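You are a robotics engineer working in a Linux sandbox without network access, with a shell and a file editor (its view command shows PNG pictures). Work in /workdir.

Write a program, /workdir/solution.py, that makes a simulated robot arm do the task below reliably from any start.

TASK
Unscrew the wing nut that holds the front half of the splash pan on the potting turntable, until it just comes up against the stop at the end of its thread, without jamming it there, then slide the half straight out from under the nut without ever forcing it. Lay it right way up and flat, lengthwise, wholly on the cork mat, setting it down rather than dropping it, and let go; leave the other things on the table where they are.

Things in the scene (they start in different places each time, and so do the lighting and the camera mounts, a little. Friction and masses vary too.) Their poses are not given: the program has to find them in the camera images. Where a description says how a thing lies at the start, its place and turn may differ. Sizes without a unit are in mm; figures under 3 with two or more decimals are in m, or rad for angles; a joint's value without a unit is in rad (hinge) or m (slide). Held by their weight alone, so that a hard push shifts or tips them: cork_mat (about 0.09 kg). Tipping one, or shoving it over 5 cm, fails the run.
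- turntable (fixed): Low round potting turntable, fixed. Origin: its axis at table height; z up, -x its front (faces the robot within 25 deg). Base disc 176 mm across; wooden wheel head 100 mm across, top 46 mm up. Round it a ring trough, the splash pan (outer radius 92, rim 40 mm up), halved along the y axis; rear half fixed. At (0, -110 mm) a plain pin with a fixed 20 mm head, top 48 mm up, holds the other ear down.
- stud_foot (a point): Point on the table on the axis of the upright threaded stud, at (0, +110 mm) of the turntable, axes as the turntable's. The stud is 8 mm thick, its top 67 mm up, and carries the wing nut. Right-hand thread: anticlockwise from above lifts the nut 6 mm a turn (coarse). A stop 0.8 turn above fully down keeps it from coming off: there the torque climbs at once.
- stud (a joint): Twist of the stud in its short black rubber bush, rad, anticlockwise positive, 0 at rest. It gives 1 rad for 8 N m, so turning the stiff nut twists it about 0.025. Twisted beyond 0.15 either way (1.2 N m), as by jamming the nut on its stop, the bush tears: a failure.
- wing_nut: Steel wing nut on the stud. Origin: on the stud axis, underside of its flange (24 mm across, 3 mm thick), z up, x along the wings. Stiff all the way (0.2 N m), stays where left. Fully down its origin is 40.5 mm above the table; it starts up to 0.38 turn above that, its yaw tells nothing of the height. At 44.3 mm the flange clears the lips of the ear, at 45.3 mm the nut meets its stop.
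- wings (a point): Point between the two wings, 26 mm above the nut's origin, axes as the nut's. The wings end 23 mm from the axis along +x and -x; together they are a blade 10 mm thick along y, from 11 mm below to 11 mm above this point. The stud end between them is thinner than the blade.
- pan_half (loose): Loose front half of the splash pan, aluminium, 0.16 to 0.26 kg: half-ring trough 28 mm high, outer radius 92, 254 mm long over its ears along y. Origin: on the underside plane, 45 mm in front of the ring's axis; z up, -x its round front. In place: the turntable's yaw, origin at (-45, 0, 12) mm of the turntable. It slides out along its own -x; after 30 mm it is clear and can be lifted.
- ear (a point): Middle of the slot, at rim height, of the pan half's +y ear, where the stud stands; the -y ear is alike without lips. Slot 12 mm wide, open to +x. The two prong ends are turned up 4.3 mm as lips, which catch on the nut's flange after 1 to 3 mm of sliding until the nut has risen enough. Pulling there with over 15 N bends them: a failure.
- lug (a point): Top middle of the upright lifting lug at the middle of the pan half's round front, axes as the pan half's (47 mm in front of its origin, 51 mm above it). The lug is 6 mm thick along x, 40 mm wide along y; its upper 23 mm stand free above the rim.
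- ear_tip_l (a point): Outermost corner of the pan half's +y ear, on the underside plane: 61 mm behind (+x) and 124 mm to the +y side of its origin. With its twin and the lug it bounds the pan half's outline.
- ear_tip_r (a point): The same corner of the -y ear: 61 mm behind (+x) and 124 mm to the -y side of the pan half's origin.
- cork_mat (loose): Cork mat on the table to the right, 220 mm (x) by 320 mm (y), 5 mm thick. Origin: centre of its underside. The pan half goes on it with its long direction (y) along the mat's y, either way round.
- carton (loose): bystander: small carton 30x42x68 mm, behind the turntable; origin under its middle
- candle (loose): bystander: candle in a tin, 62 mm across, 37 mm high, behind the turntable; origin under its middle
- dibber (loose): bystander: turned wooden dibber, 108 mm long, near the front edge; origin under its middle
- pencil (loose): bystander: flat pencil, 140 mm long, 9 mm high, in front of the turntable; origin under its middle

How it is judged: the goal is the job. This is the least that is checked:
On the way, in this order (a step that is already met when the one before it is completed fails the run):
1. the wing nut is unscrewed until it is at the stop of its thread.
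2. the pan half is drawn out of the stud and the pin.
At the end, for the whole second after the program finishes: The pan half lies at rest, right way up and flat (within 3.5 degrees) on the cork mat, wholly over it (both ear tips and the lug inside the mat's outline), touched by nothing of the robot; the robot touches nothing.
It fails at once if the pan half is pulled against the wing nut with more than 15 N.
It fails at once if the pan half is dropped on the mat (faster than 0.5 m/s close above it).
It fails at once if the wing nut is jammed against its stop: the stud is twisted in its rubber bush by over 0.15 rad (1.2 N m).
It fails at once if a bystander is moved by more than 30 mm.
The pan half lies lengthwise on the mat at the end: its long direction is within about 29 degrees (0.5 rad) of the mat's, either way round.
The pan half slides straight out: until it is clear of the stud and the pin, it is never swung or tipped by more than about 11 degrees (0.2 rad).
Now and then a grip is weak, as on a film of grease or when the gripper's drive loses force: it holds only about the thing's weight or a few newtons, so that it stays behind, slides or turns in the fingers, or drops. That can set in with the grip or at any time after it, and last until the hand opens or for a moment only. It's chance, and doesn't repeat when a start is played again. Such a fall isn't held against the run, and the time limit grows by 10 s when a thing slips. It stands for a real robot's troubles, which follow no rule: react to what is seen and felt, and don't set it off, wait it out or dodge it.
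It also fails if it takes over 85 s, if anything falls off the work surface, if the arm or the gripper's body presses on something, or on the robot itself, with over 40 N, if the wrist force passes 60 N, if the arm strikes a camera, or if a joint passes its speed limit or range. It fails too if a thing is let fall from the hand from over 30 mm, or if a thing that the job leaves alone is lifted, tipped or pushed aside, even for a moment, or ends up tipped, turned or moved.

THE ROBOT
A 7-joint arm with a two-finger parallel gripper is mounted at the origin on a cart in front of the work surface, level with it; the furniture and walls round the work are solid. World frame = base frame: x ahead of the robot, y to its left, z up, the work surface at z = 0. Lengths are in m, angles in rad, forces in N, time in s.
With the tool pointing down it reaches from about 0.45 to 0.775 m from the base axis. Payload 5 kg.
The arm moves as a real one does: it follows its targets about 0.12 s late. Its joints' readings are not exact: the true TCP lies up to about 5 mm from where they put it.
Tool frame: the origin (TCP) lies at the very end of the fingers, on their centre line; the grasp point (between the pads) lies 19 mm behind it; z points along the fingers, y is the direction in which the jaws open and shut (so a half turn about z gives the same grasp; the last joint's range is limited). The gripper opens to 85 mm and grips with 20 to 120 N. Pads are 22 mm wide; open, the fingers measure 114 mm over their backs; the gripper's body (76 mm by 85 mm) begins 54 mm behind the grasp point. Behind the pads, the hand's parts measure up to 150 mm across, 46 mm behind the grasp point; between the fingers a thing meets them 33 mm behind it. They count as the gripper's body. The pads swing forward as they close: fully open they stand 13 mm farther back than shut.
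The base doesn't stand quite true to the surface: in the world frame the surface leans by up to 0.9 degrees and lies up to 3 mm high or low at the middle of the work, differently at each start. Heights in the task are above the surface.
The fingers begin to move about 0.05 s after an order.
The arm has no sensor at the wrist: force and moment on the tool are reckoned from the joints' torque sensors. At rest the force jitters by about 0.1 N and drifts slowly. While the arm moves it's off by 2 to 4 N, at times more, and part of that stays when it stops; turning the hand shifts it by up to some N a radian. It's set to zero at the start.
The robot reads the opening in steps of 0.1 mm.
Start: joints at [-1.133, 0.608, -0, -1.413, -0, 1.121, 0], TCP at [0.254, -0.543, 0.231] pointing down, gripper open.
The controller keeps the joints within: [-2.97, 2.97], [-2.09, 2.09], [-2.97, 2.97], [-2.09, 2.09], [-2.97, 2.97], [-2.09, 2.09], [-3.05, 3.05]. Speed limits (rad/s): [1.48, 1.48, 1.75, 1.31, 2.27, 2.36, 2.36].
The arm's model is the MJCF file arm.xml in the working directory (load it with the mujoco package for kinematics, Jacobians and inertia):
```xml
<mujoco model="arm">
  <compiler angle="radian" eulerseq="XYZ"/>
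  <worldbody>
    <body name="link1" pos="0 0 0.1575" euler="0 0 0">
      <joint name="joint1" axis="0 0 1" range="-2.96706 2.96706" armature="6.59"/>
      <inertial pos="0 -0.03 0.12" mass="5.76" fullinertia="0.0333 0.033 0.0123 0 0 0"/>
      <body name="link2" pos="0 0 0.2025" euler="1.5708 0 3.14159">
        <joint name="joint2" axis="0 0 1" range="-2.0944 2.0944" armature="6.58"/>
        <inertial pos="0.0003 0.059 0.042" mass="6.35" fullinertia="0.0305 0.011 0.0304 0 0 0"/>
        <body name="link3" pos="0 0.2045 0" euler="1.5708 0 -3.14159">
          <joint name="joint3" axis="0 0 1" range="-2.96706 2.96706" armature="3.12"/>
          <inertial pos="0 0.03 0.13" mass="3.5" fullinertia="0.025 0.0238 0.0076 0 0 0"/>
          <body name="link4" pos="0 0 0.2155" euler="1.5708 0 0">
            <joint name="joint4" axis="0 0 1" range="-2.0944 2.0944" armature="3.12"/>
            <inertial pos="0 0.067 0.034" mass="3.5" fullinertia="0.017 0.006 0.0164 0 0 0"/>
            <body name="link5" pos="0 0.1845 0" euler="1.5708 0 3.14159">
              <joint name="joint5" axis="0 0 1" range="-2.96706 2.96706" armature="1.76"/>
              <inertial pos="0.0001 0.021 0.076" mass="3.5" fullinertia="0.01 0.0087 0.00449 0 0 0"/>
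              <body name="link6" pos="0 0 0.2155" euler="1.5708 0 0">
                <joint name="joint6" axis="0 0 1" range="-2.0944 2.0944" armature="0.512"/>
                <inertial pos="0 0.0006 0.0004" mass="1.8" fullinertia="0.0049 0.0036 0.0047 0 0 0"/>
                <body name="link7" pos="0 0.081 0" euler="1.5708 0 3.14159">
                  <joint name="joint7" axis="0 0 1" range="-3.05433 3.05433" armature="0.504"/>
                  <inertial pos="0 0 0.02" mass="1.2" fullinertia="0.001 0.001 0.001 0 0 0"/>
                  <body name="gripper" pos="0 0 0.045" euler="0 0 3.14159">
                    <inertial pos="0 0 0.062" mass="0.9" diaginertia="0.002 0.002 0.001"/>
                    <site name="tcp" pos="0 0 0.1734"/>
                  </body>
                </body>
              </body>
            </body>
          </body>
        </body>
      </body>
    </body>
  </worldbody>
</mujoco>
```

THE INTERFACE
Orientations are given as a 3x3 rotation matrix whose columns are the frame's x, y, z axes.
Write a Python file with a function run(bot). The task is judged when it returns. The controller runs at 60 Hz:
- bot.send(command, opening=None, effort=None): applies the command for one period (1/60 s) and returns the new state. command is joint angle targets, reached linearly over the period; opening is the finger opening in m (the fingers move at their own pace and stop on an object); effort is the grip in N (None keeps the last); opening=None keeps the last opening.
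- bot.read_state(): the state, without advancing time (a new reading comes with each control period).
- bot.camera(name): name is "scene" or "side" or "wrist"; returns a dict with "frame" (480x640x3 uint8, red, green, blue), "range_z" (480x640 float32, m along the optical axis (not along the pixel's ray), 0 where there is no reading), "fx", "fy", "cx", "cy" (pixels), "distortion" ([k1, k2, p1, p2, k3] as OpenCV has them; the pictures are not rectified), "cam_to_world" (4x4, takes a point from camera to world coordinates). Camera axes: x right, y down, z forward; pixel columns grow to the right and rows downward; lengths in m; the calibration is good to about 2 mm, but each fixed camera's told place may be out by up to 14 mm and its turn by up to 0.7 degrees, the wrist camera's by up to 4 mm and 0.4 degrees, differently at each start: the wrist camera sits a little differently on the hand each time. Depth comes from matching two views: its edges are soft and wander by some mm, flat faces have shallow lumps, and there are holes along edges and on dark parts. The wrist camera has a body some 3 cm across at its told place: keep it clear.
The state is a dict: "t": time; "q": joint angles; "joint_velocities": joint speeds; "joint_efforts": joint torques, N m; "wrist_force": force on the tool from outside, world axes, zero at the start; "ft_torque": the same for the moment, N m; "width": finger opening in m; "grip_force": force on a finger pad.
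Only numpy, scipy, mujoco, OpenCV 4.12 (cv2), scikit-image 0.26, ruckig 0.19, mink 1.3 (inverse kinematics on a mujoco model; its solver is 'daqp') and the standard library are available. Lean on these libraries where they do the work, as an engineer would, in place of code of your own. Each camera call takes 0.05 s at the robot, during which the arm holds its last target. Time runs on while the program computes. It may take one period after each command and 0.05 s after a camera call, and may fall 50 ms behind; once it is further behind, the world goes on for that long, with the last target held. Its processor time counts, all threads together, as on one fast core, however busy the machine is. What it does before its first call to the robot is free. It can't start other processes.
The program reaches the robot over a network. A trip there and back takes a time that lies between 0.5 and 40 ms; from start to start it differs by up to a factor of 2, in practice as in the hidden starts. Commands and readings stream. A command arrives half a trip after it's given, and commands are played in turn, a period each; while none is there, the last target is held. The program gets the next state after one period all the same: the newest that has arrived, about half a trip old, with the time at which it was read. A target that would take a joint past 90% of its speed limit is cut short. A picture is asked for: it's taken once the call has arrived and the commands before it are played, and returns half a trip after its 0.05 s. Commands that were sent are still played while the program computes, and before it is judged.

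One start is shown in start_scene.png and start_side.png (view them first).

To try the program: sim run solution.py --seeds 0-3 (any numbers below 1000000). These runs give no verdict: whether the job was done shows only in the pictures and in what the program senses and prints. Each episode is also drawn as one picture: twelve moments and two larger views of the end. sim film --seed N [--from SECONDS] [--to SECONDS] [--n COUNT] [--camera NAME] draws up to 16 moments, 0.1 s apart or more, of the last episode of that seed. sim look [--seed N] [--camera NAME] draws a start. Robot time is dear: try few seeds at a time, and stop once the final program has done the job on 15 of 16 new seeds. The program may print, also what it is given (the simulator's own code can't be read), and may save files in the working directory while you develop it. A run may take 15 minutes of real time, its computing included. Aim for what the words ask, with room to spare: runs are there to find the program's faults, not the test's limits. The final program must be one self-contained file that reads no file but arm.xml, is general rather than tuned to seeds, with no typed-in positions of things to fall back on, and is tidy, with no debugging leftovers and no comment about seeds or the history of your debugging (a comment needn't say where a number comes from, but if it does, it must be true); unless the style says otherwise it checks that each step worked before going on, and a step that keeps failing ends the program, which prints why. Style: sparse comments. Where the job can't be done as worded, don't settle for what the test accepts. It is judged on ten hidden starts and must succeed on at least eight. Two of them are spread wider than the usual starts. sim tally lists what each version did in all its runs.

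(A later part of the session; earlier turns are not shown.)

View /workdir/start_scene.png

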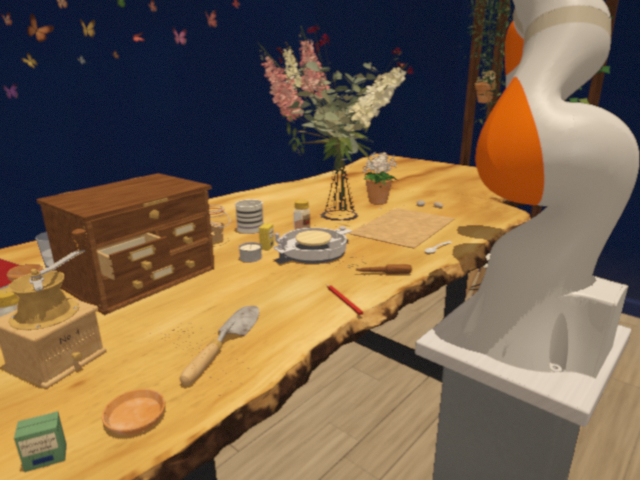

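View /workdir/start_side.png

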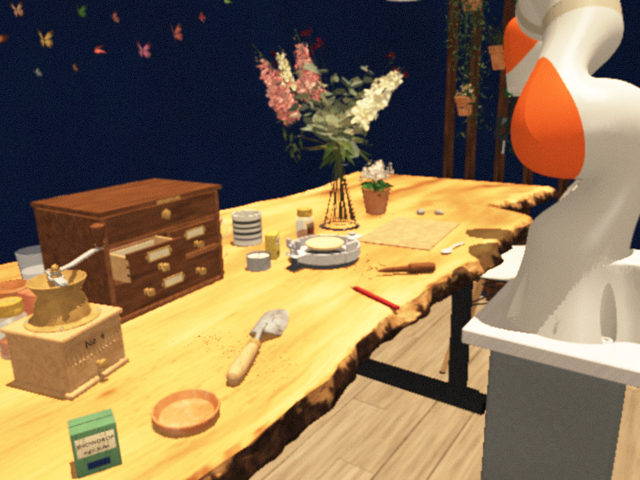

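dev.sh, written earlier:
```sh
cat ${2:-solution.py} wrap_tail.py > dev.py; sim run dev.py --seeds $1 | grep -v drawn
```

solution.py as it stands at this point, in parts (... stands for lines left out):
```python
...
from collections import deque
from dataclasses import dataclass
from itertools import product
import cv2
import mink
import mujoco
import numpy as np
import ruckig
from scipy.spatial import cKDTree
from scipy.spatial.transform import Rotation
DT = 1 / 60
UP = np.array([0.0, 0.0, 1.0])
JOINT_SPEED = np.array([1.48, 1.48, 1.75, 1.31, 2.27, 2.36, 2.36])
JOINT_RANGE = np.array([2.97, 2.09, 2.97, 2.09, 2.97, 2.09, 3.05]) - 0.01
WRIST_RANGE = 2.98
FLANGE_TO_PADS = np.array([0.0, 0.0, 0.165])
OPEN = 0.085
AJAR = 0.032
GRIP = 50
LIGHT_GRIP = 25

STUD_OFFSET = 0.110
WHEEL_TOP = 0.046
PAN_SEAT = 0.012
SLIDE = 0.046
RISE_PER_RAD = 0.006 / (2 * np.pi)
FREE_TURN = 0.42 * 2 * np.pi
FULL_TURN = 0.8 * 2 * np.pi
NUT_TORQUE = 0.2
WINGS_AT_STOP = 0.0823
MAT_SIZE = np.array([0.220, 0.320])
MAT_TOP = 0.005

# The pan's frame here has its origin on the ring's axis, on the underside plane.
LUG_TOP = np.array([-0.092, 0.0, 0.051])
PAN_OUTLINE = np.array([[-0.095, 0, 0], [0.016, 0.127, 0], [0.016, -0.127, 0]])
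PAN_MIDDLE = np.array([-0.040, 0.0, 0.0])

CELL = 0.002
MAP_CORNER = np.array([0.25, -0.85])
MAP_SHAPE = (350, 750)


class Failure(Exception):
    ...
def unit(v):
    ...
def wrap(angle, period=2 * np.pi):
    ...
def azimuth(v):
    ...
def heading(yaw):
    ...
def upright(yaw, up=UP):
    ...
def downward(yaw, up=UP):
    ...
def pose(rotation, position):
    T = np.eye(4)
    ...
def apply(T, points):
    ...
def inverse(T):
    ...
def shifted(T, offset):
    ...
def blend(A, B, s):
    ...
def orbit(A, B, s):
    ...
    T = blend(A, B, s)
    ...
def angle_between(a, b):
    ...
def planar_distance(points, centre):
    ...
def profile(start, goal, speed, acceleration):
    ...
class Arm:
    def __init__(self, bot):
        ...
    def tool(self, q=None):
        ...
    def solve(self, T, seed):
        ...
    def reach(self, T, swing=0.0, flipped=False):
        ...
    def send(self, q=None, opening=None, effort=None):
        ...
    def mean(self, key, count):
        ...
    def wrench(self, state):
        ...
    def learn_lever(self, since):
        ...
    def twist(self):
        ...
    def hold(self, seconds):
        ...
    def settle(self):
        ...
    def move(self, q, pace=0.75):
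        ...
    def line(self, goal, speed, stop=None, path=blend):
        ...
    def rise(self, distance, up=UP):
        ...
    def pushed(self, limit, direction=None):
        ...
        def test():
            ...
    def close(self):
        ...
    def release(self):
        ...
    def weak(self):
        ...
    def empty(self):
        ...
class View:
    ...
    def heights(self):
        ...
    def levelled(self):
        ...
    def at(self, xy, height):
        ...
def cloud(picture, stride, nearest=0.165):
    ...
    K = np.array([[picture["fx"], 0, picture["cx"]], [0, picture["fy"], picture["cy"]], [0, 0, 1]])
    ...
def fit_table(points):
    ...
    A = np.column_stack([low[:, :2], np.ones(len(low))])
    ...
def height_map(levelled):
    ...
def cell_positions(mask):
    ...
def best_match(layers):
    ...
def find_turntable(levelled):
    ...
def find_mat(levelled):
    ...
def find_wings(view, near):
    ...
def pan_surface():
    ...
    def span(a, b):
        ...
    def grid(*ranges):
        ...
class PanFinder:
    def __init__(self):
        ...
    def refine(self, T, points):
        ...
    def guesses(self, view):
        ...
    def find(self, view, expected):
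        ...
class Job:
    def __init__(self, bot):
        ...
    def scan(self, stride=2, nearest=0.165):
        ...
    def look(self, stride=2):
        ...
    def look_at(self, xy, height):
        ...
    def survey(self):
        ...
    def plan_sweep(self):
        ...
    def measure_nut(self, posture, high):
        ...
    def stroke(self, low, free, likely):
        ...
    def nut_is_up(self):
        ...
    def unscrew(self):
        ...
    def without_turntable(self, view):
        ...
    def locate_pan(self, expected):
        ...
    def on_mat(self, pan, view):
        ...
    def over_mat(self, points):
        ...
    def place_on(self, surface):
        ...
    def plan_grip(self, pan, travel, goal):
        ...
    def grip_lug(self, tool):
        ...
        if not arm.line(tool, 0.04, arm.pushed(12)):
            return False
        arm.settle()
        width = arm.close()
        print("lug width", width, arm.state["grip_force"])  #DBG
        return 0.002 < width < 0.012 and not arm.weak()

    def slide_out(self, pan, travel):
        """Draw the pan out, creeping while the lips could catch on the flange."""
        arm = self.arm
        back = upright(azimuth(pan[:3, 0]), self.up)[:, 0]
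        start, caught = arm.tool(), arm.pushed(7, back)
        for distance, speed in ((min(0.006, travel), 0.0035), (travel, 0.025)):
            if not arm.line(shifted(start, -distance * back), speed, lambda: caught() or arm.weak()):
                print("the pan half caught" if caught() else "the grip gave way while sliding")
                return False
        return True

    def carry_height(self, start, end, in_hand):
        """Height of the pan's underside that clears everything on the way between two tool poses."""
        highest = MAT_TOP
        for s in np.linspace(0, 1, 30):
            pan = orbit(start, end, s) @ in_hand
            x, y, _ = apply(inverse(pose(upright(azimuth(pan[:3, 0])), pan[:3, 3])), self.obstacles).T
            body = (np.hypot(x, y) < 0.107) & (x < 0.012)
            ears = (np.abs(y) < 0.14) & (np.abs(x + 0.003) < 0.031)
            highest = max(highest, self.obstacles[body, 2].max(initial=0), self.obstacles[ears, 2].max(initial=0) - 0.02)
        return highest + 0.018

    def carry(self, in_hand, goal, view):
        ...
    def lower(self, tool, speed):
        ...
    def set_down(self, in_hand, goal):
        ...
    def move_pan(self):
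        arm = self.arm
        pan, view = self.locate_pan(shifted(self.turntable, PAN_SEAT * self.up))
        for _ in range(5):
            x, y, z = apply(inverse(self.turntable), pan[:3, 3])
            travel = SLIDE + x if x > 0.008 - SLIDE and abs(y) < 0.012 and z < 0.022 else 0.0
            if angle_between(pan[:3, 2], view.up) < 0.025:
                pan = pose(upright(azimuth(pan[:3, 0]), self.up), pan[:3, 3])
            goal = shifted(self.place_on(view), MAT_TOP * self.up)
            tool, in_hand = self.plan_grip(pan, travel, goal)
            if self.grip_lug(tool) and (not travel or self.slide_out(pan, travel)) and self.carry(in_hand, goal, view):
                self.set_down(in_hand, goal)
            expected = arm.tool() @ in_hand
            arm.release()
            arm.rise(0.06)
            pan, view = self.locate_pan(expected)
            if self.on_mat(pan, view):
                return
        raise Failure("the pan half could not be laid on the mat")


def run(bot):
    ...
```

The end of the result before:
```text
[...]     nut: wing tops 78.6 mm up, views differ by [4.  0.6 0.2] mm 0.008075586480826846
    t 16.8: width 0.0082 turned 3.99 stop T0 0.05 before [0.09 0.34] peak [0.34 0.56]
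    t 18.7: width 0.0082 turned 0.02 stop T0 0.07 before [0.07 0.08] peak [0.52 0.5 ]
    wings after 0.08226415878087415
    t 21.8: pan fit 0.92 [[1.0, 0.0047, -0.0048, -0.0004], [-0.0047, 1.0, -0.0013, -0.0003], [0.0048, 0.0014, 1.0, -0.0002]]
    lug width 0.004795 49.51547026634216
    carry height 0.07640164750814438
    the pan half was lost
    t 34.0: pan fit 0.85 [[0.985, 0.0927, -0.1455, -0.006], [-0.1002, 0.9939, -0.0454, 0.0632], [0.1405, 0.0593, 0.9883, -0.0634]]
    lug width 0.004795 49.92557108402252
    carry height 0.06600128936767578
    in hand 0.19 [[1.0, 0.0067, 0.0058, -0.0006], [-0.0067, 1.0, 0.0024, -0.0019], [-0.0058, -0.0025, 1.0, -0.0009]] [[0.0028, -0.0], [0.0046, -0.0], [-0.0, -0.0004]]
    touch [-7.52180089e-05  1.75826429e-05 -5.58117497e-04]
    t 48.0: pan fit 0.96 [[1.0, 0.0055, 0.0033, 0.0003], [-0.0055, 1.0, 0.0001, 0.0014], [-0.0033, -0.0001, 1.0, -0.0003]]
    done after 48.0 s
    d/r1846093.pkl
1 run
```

```bash
cd /workdir; python - <<'E'
import pickle,cv2,numpy as np
rows=[]
for f in ('1829201','1838215','1846093'):
    log,pics=pickle.load(open(f'd/r{f}.pkl','rb'))
    rows.append(np.hstack([p[2]['frame'][...,::-1] for p in (pics[-4],pics[-3],pics[-1])]))
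cv2.imwrite('d/a.png',cv2.resize(np.vstack(rows),None,fx=.8,fy=.8))
E
sim film --seed 9 --from 33 --to 52 --n 16 --camera wrist
```

View /workdir/d/a.png

```text
picture: /workdir/pics/part_0_9.png
```

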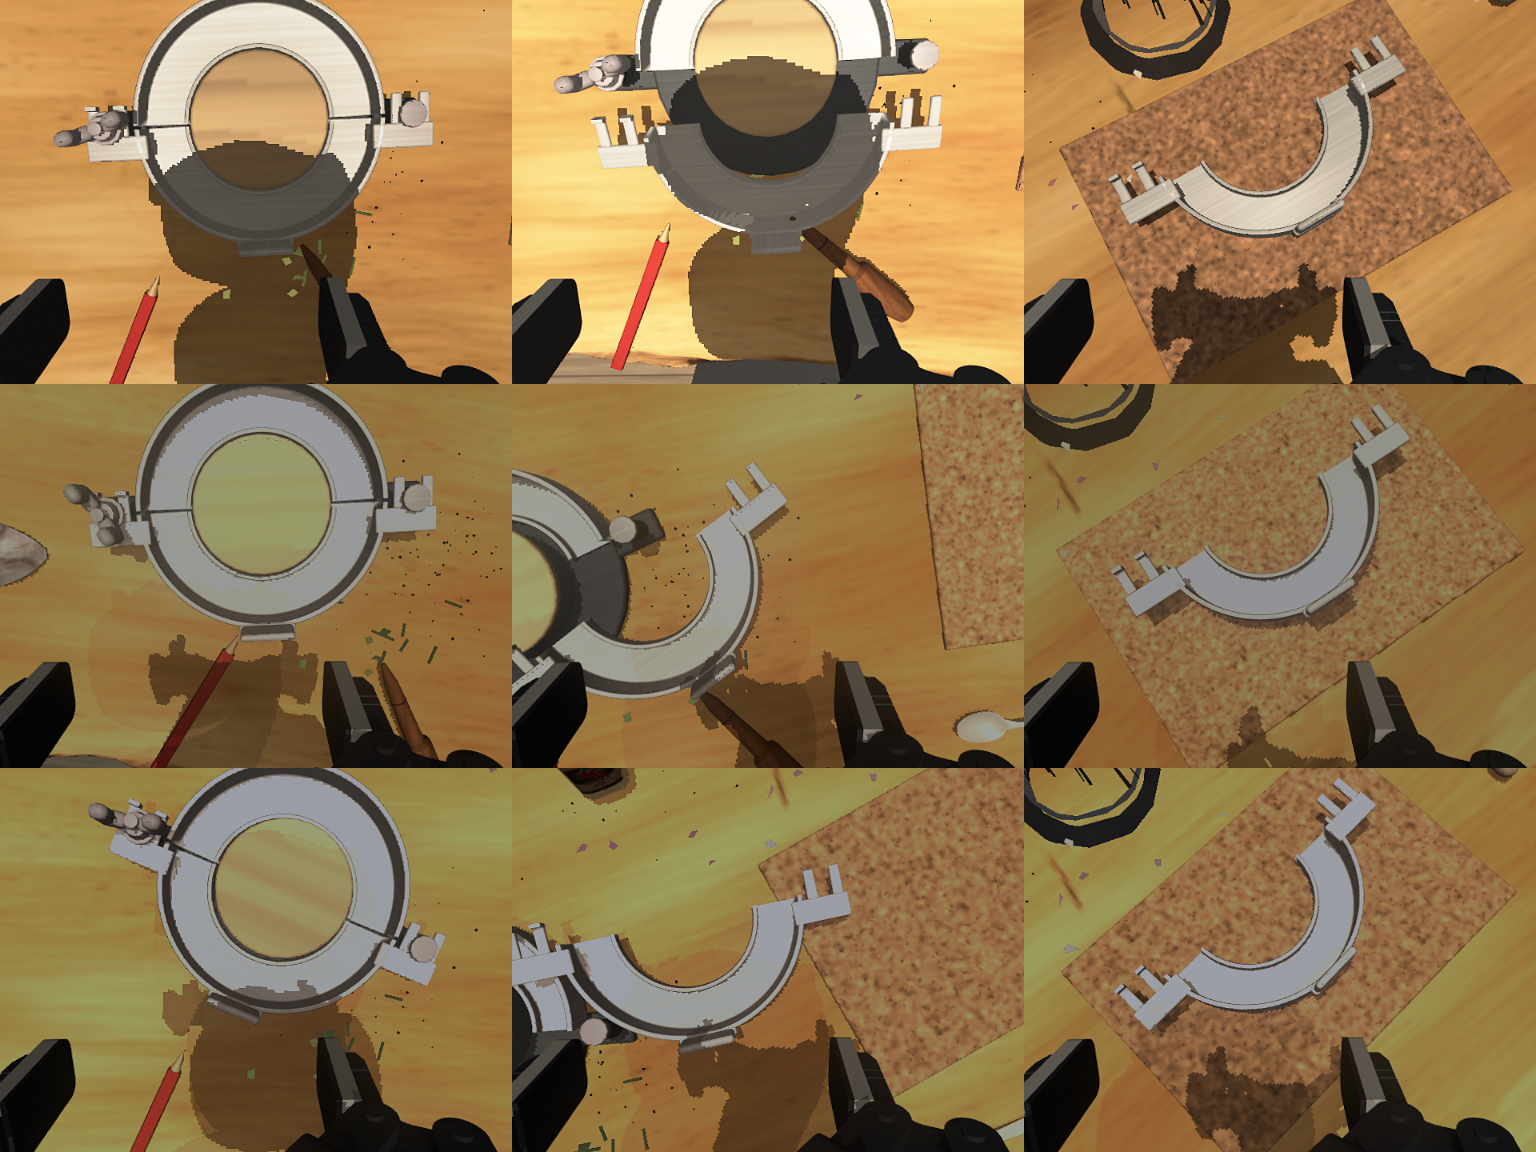

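```bash
cd /workdir; cat > off4.py <<'E'
import pickle,glob,sys
from solution import *
def go(cs,name):
    L=[]
    for c in cs:
        p=apply(c['cam_to_world'],cloud(c,2));L.append(View(p,*fit_table(p),None).levelled)
    L=np.vstack(L);ax,stud=find_turntable(L);yaw=azimuth(stud-ax)-np.pi/2
    x,y,z=apply(inverse(pose(upright(yaw),[*ax,0])),L).T
    out=[]
    for s in (.03,.037,.044,.05,.06):
        k=(np.hypot(x+s,y)<.094)&(np.hypot(x,y)>.106)&(x<-.03)
        out.append(round(1e3*np.sort(z[k])[-2],1))
    print(name,ax.round(3),round(yaw,2),out)
for f in sorted(glob.glob('d/s*.pkl')): go([c for s,c in pickle.load(open(f,'rb'))[1]],f)
for f in sorted(glob.glob('d/r*.pkl')): go([p[2] for p in pickle.load(open(f,'rb'))[1][3:6]],f)
E
python off4.py | sed 's/np.float64//g'
```

```text
d/s1799217046059.pkl [0.578 0.036] -0.34 [(3.5), (3.5), (3.5), (3.5), (3.5)]
d/s1799217046168.pkl [0.566 0.006] 0.06 [(18.4), (18.9), (19.5), (20.1), (20.6)]
d/s1799217046838.pkl [0.576 0.016] -0.33 [(3.6), (3.6), (4.1), (4.1), (4.1)]
d/s1799217047481.pkl [0.536 0.19 ] -0.18 [(5.1), (5.1), (5.1), (5.1), (6.5)]
d/s1799217056293.pkl [0.568 0.178] -0.12 [(1.4), (1.4), (1.4), (1.4), (1.4)]
d/s1799217056968.pkl [0.64  0.042] -0.23 [(3.4), (3.4), (3.4), (3.4), (3.4)]
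d/s1799217058181.pkl [0.54 0.19] 0.24 [(3.2), (3.2), (3.2), (3.2), (3.2)]
d/s1799217060583.pkl [0.548 0.088] 0.21 [(7.6), (8.4), (8.6), (8.7), (8.7)]
d/r1744952.pkl [0.564 0.126] 0.36 [(2.9), (2.9), (3.4), (5.2), (8.4)]
d/r1756325.pkl [0.558 0.152] -0.4 [(4.8), (4.8), (4.8), (4.8), (4.8)]
d/r1759625.pkl [0.578 0.036] -0.33 [(4.9), (4.9), (4.9), (4.9), (4.9)]
d/r1759657.pkl [0.564 0.126] 0.37 [(2.8), (2.9), (3.4), (4.7), (8.8)]
d/r1797813.pkl [0.558 0.152] -0.4 [(4.8), (4.8), (4.8), (4.8), (4.8)]
d/r1803673.pkl [0.534 0.19 ] -0.18 [(2.4), (2.4), (4.4), (4.6), (6.5)]
d/r1809784.pkl [0.642 0.044] -0.22 [(3.2), (3.2), (3.2), (3.3), (3.3)]
d/r1829201.pkl [0.566 0.006] 0.05 [(18.2), (18.6), (19.2), (19.3), (20.1)]
d/r1838215.pkl [0.548 0.088] 0.21 [(6.5), (8.2), (8.6), (8.6), (8.9)]
d/r1846093.pkl [0.574 0.016] -0.35 [(3.6), (3.6), (3.8), (4.7), (4.7)]
```

```bash
cd /workdir; cat > off5.py <<'E'
import pickle,glob,sys
from solution import *
log,pics=pickle.load(open(sys.argv[1],'rb'))
def lv(c,st=1):
    p=apply(c['cam_to_world'],cloud(c,st));return View(p,*fit_table(p),None).levelled
L=np.vstack([lv(p[2]) for p in pics[3:6]]);ax,stud=find_turntable(L);yaw=azimuth(stud-ax)-np.pi/2
ims=[]
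for i in eval(sys.argv[2]):
    x,y,z=apply(inverse(pose(upright(yaw),[*ax,0])),lv(pics[i][2])).T
    a=((-.04-x)/.001).astype(int);b=((.06-y)/.001).astype(int);k=(a>=0)&(a<180)&(b>=0)&(b<180)
    h=np.zeros((180,180),np.float32);np.maximum.at(h,(a[k],b[k]),z[k]+.002)
    im=cv2.resize(cv2.applyColorMap(np.clip(h*8000,0,255).astype(np.uint8),cv2.COLORMAP_TURBO),None,fx=3,fy=3,interpolation=0)
    for s in (0,30,44): cv2.circle(im,(180,3*(s-40)),276,(255,255,255))
    ims.append(im)
cv2.imwrite('d/a.png',np.hstack(ims))
E
python off5.py d/r1829201.pkl "(4,-4,-3)"; sim film --seed 3 --from 27 --to 31 --n 12 --camera wrist
```

View /workdir/d/a.png

```text
picture: /workdir/pics/part_1_3.png
```

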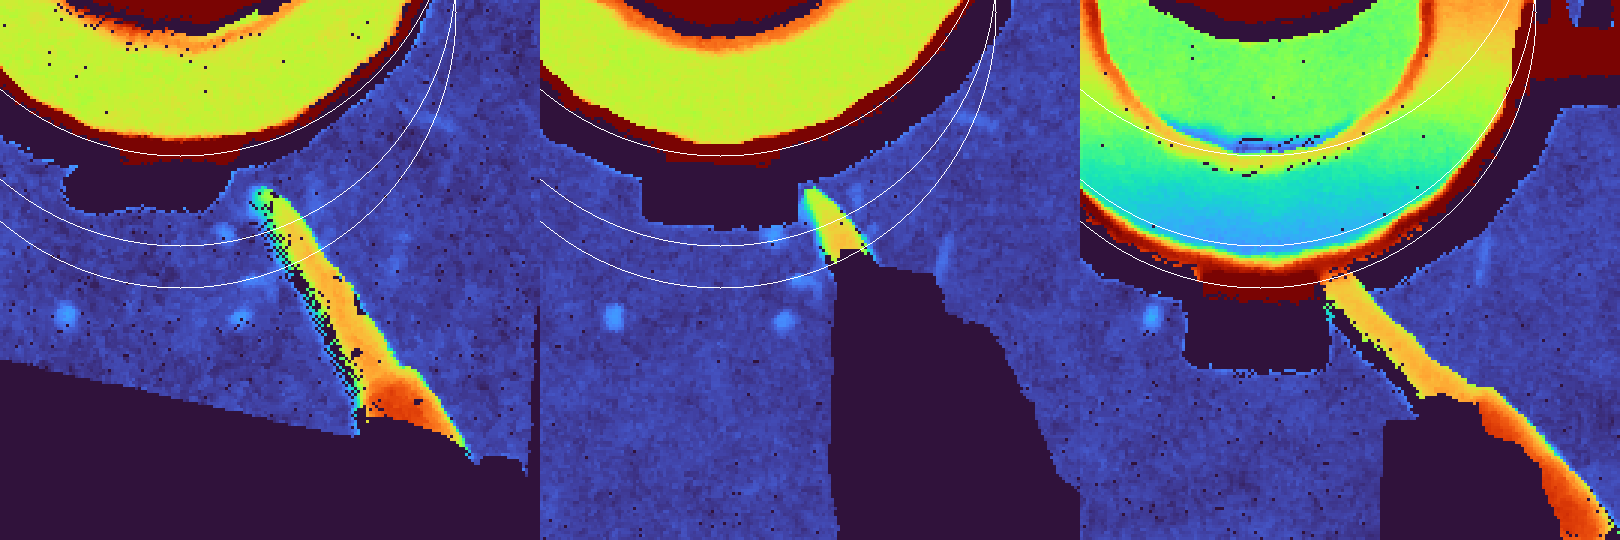

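```bash
cd /workdir; python - <<'E'
exec(open('ed.py').read())
rep("SLIDE = 0.046\n","CLEAR_OF_STUD = 0.033\nCLEAR_OF_WINGS = 0.044\n")
rep("PAN_MIDDLE = ","PRONG_TIPS = np.array([0.016, 0.0, 0.030])\nPAN_MIDDLE = ")
between("    def slide_out(","    def carry_height",'''    def front_lift(self):
        """Pitch that takes the pan's front over anything lying in the way of the slide."""
        x, y, _ = apply(inverse(self.turntable), self.obstacles).T
        z = self.obstacles[:, 2]
        ahead = (np.hypot(x + CLEAR_OF_STUD, y) < 0.097) & (x < -0.05) & (z > PAN_SEAT - 0.0015)
        if ahead.sum() < 4:
            return 0.0
        pitch = (z[ahead] + 0.003 - PAN_SEAT) / (PRONG_TIPS[0] - CLEAR_OF_STUD - x[ahead])
        return min(np.percentile(pitch, 90), 0.11)

    def slide_out(self, pan, out):
        """Draw the pan out from out, creeping while the lips could catch on the flange."""
        arm = self.arm
        axes = upright(azimuth(pan[:3, 0]), self.up)
        tips = apply(pan, PRONG_TIPS)
        level = shifted(arm.tool(), -tips)
        pitched = pose(Rotation.from_rotvec(self.front_lift() * axes[:, 1]).as_matrix(), [0, 0, 0]) @ level
        print("pitch", self.front_lift())  #DBG
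        caught = arm.pushed(7, axes[:, 0])
        for hand, distance, rise, speed in ((level, 0.006, 0.0, 0.0035), (pitched, 0.012, 0.0, 0.025),
                                            (pitched, CLEAR_OF_STUD, 0.0, 0.025), (pitched, CLEAR_OF_WINGS, 0.009, 0.05)):
            target = shifted(hand, tips + axes @ [out - distance, 0.0, rise])
            if distance > out and not arm.line(target, speed, lambda: caught() or arm.weak()):
                print("the pan half caught" if caught() else "the grip gave way while sliding")
                return False
        return True

''')
between("        pan, view = self.locate_pan(shifted(self.turntable","            if angle_between(pan[:3, 2], view.up) < 0.025",'''        pan, view = self.locate_pan(shifted(self.turntable, PAN_SEAT * self.up))
        offset = apply(inverse(self.turntable), pan[:3, 3])
        if np.linalg.norm(offset[:2]) > 0.01:
            raise Failure("the pan half is not in its place on the turntable")
        self.turntable[:3, 3] += self.turntable[:3, :2] @ offset[:2]
        for _ in range(5):
            x, y, z = apply(inverse(self.turntable), pan[:3, 3])
            travel = max(CLEAR_OF_WINGS + x, 0.0) if x < 0.01 and abs(y) < 0.012 and z < 0.026 else 0.0
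''')
rep("self.slide_out(pan, travel))","self.slide_out(pan, -x))")
save()
E
bash dev.sh 3
```

```text
seed 3: ran (41.98 s, 0.23 s of it while the program computed)
  peaks (forces smoothed over 0.04 s; joint_speed as a share of its limit): {'wrist_N': 7.75, 'joint_speed': 0.85}
  printed:
    sweep [0.561 0.114] (0.0, False) -2.98 2.98
    lever [0.03986045 0.00699558 0.06095246] [0.00618277 0.00712287 0.0057399 ]
    nut: wing tops 78.8 mm up, views differ by [2.9 0.6 0.1] mm 0.017281694922296253
    t 17.7: width 0.0077 turned 4.00 stop T0 -0.01 before [0.42 0.1 ] peak [0.66 0.37]
    t 19.7: width 0.0073 turned 0.02 stop T0 0.13 before [0.13 0.13] peak [0.52 0.49]
    wings after 0.08279107828366905
    t 23.2: pan fit 0.94 [[0.9999, -0.0118, -0.004, -0.0012], [0.0118, 0.9999, -0.0013, -0.0003], [0.004, 0.0012, 1.0, -0.0002]]
    lug width 0.004658 49.330227971076965
    pitch 0.11
    carry height 0.07678580689430237
    in hand 0.2 [[1.0, -0.0005, 0.0052, -0.0003], [0.0005, 1.0, -0.0006, -0.0025], [-0.0052, 0.0006, 1.0, -0.0007]] [[0.0028, 0.0001], [0.0057, 0.0], [0.0001, 0.0004]]
    touch [-5.12492449e-05  2.93160830e-06 -5.89588597e-04]
    t 40.5: pan fit 0.95 [[1.0, 0.0092, 0.0022, -0.0013], [-0.0092, 0.9999, -0.0063, 0.0016], [-0.0022, 0.0063, 1.0, -0.0012]]
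    done after 40.5 s
    d/r1863661.pkl
1 run
```

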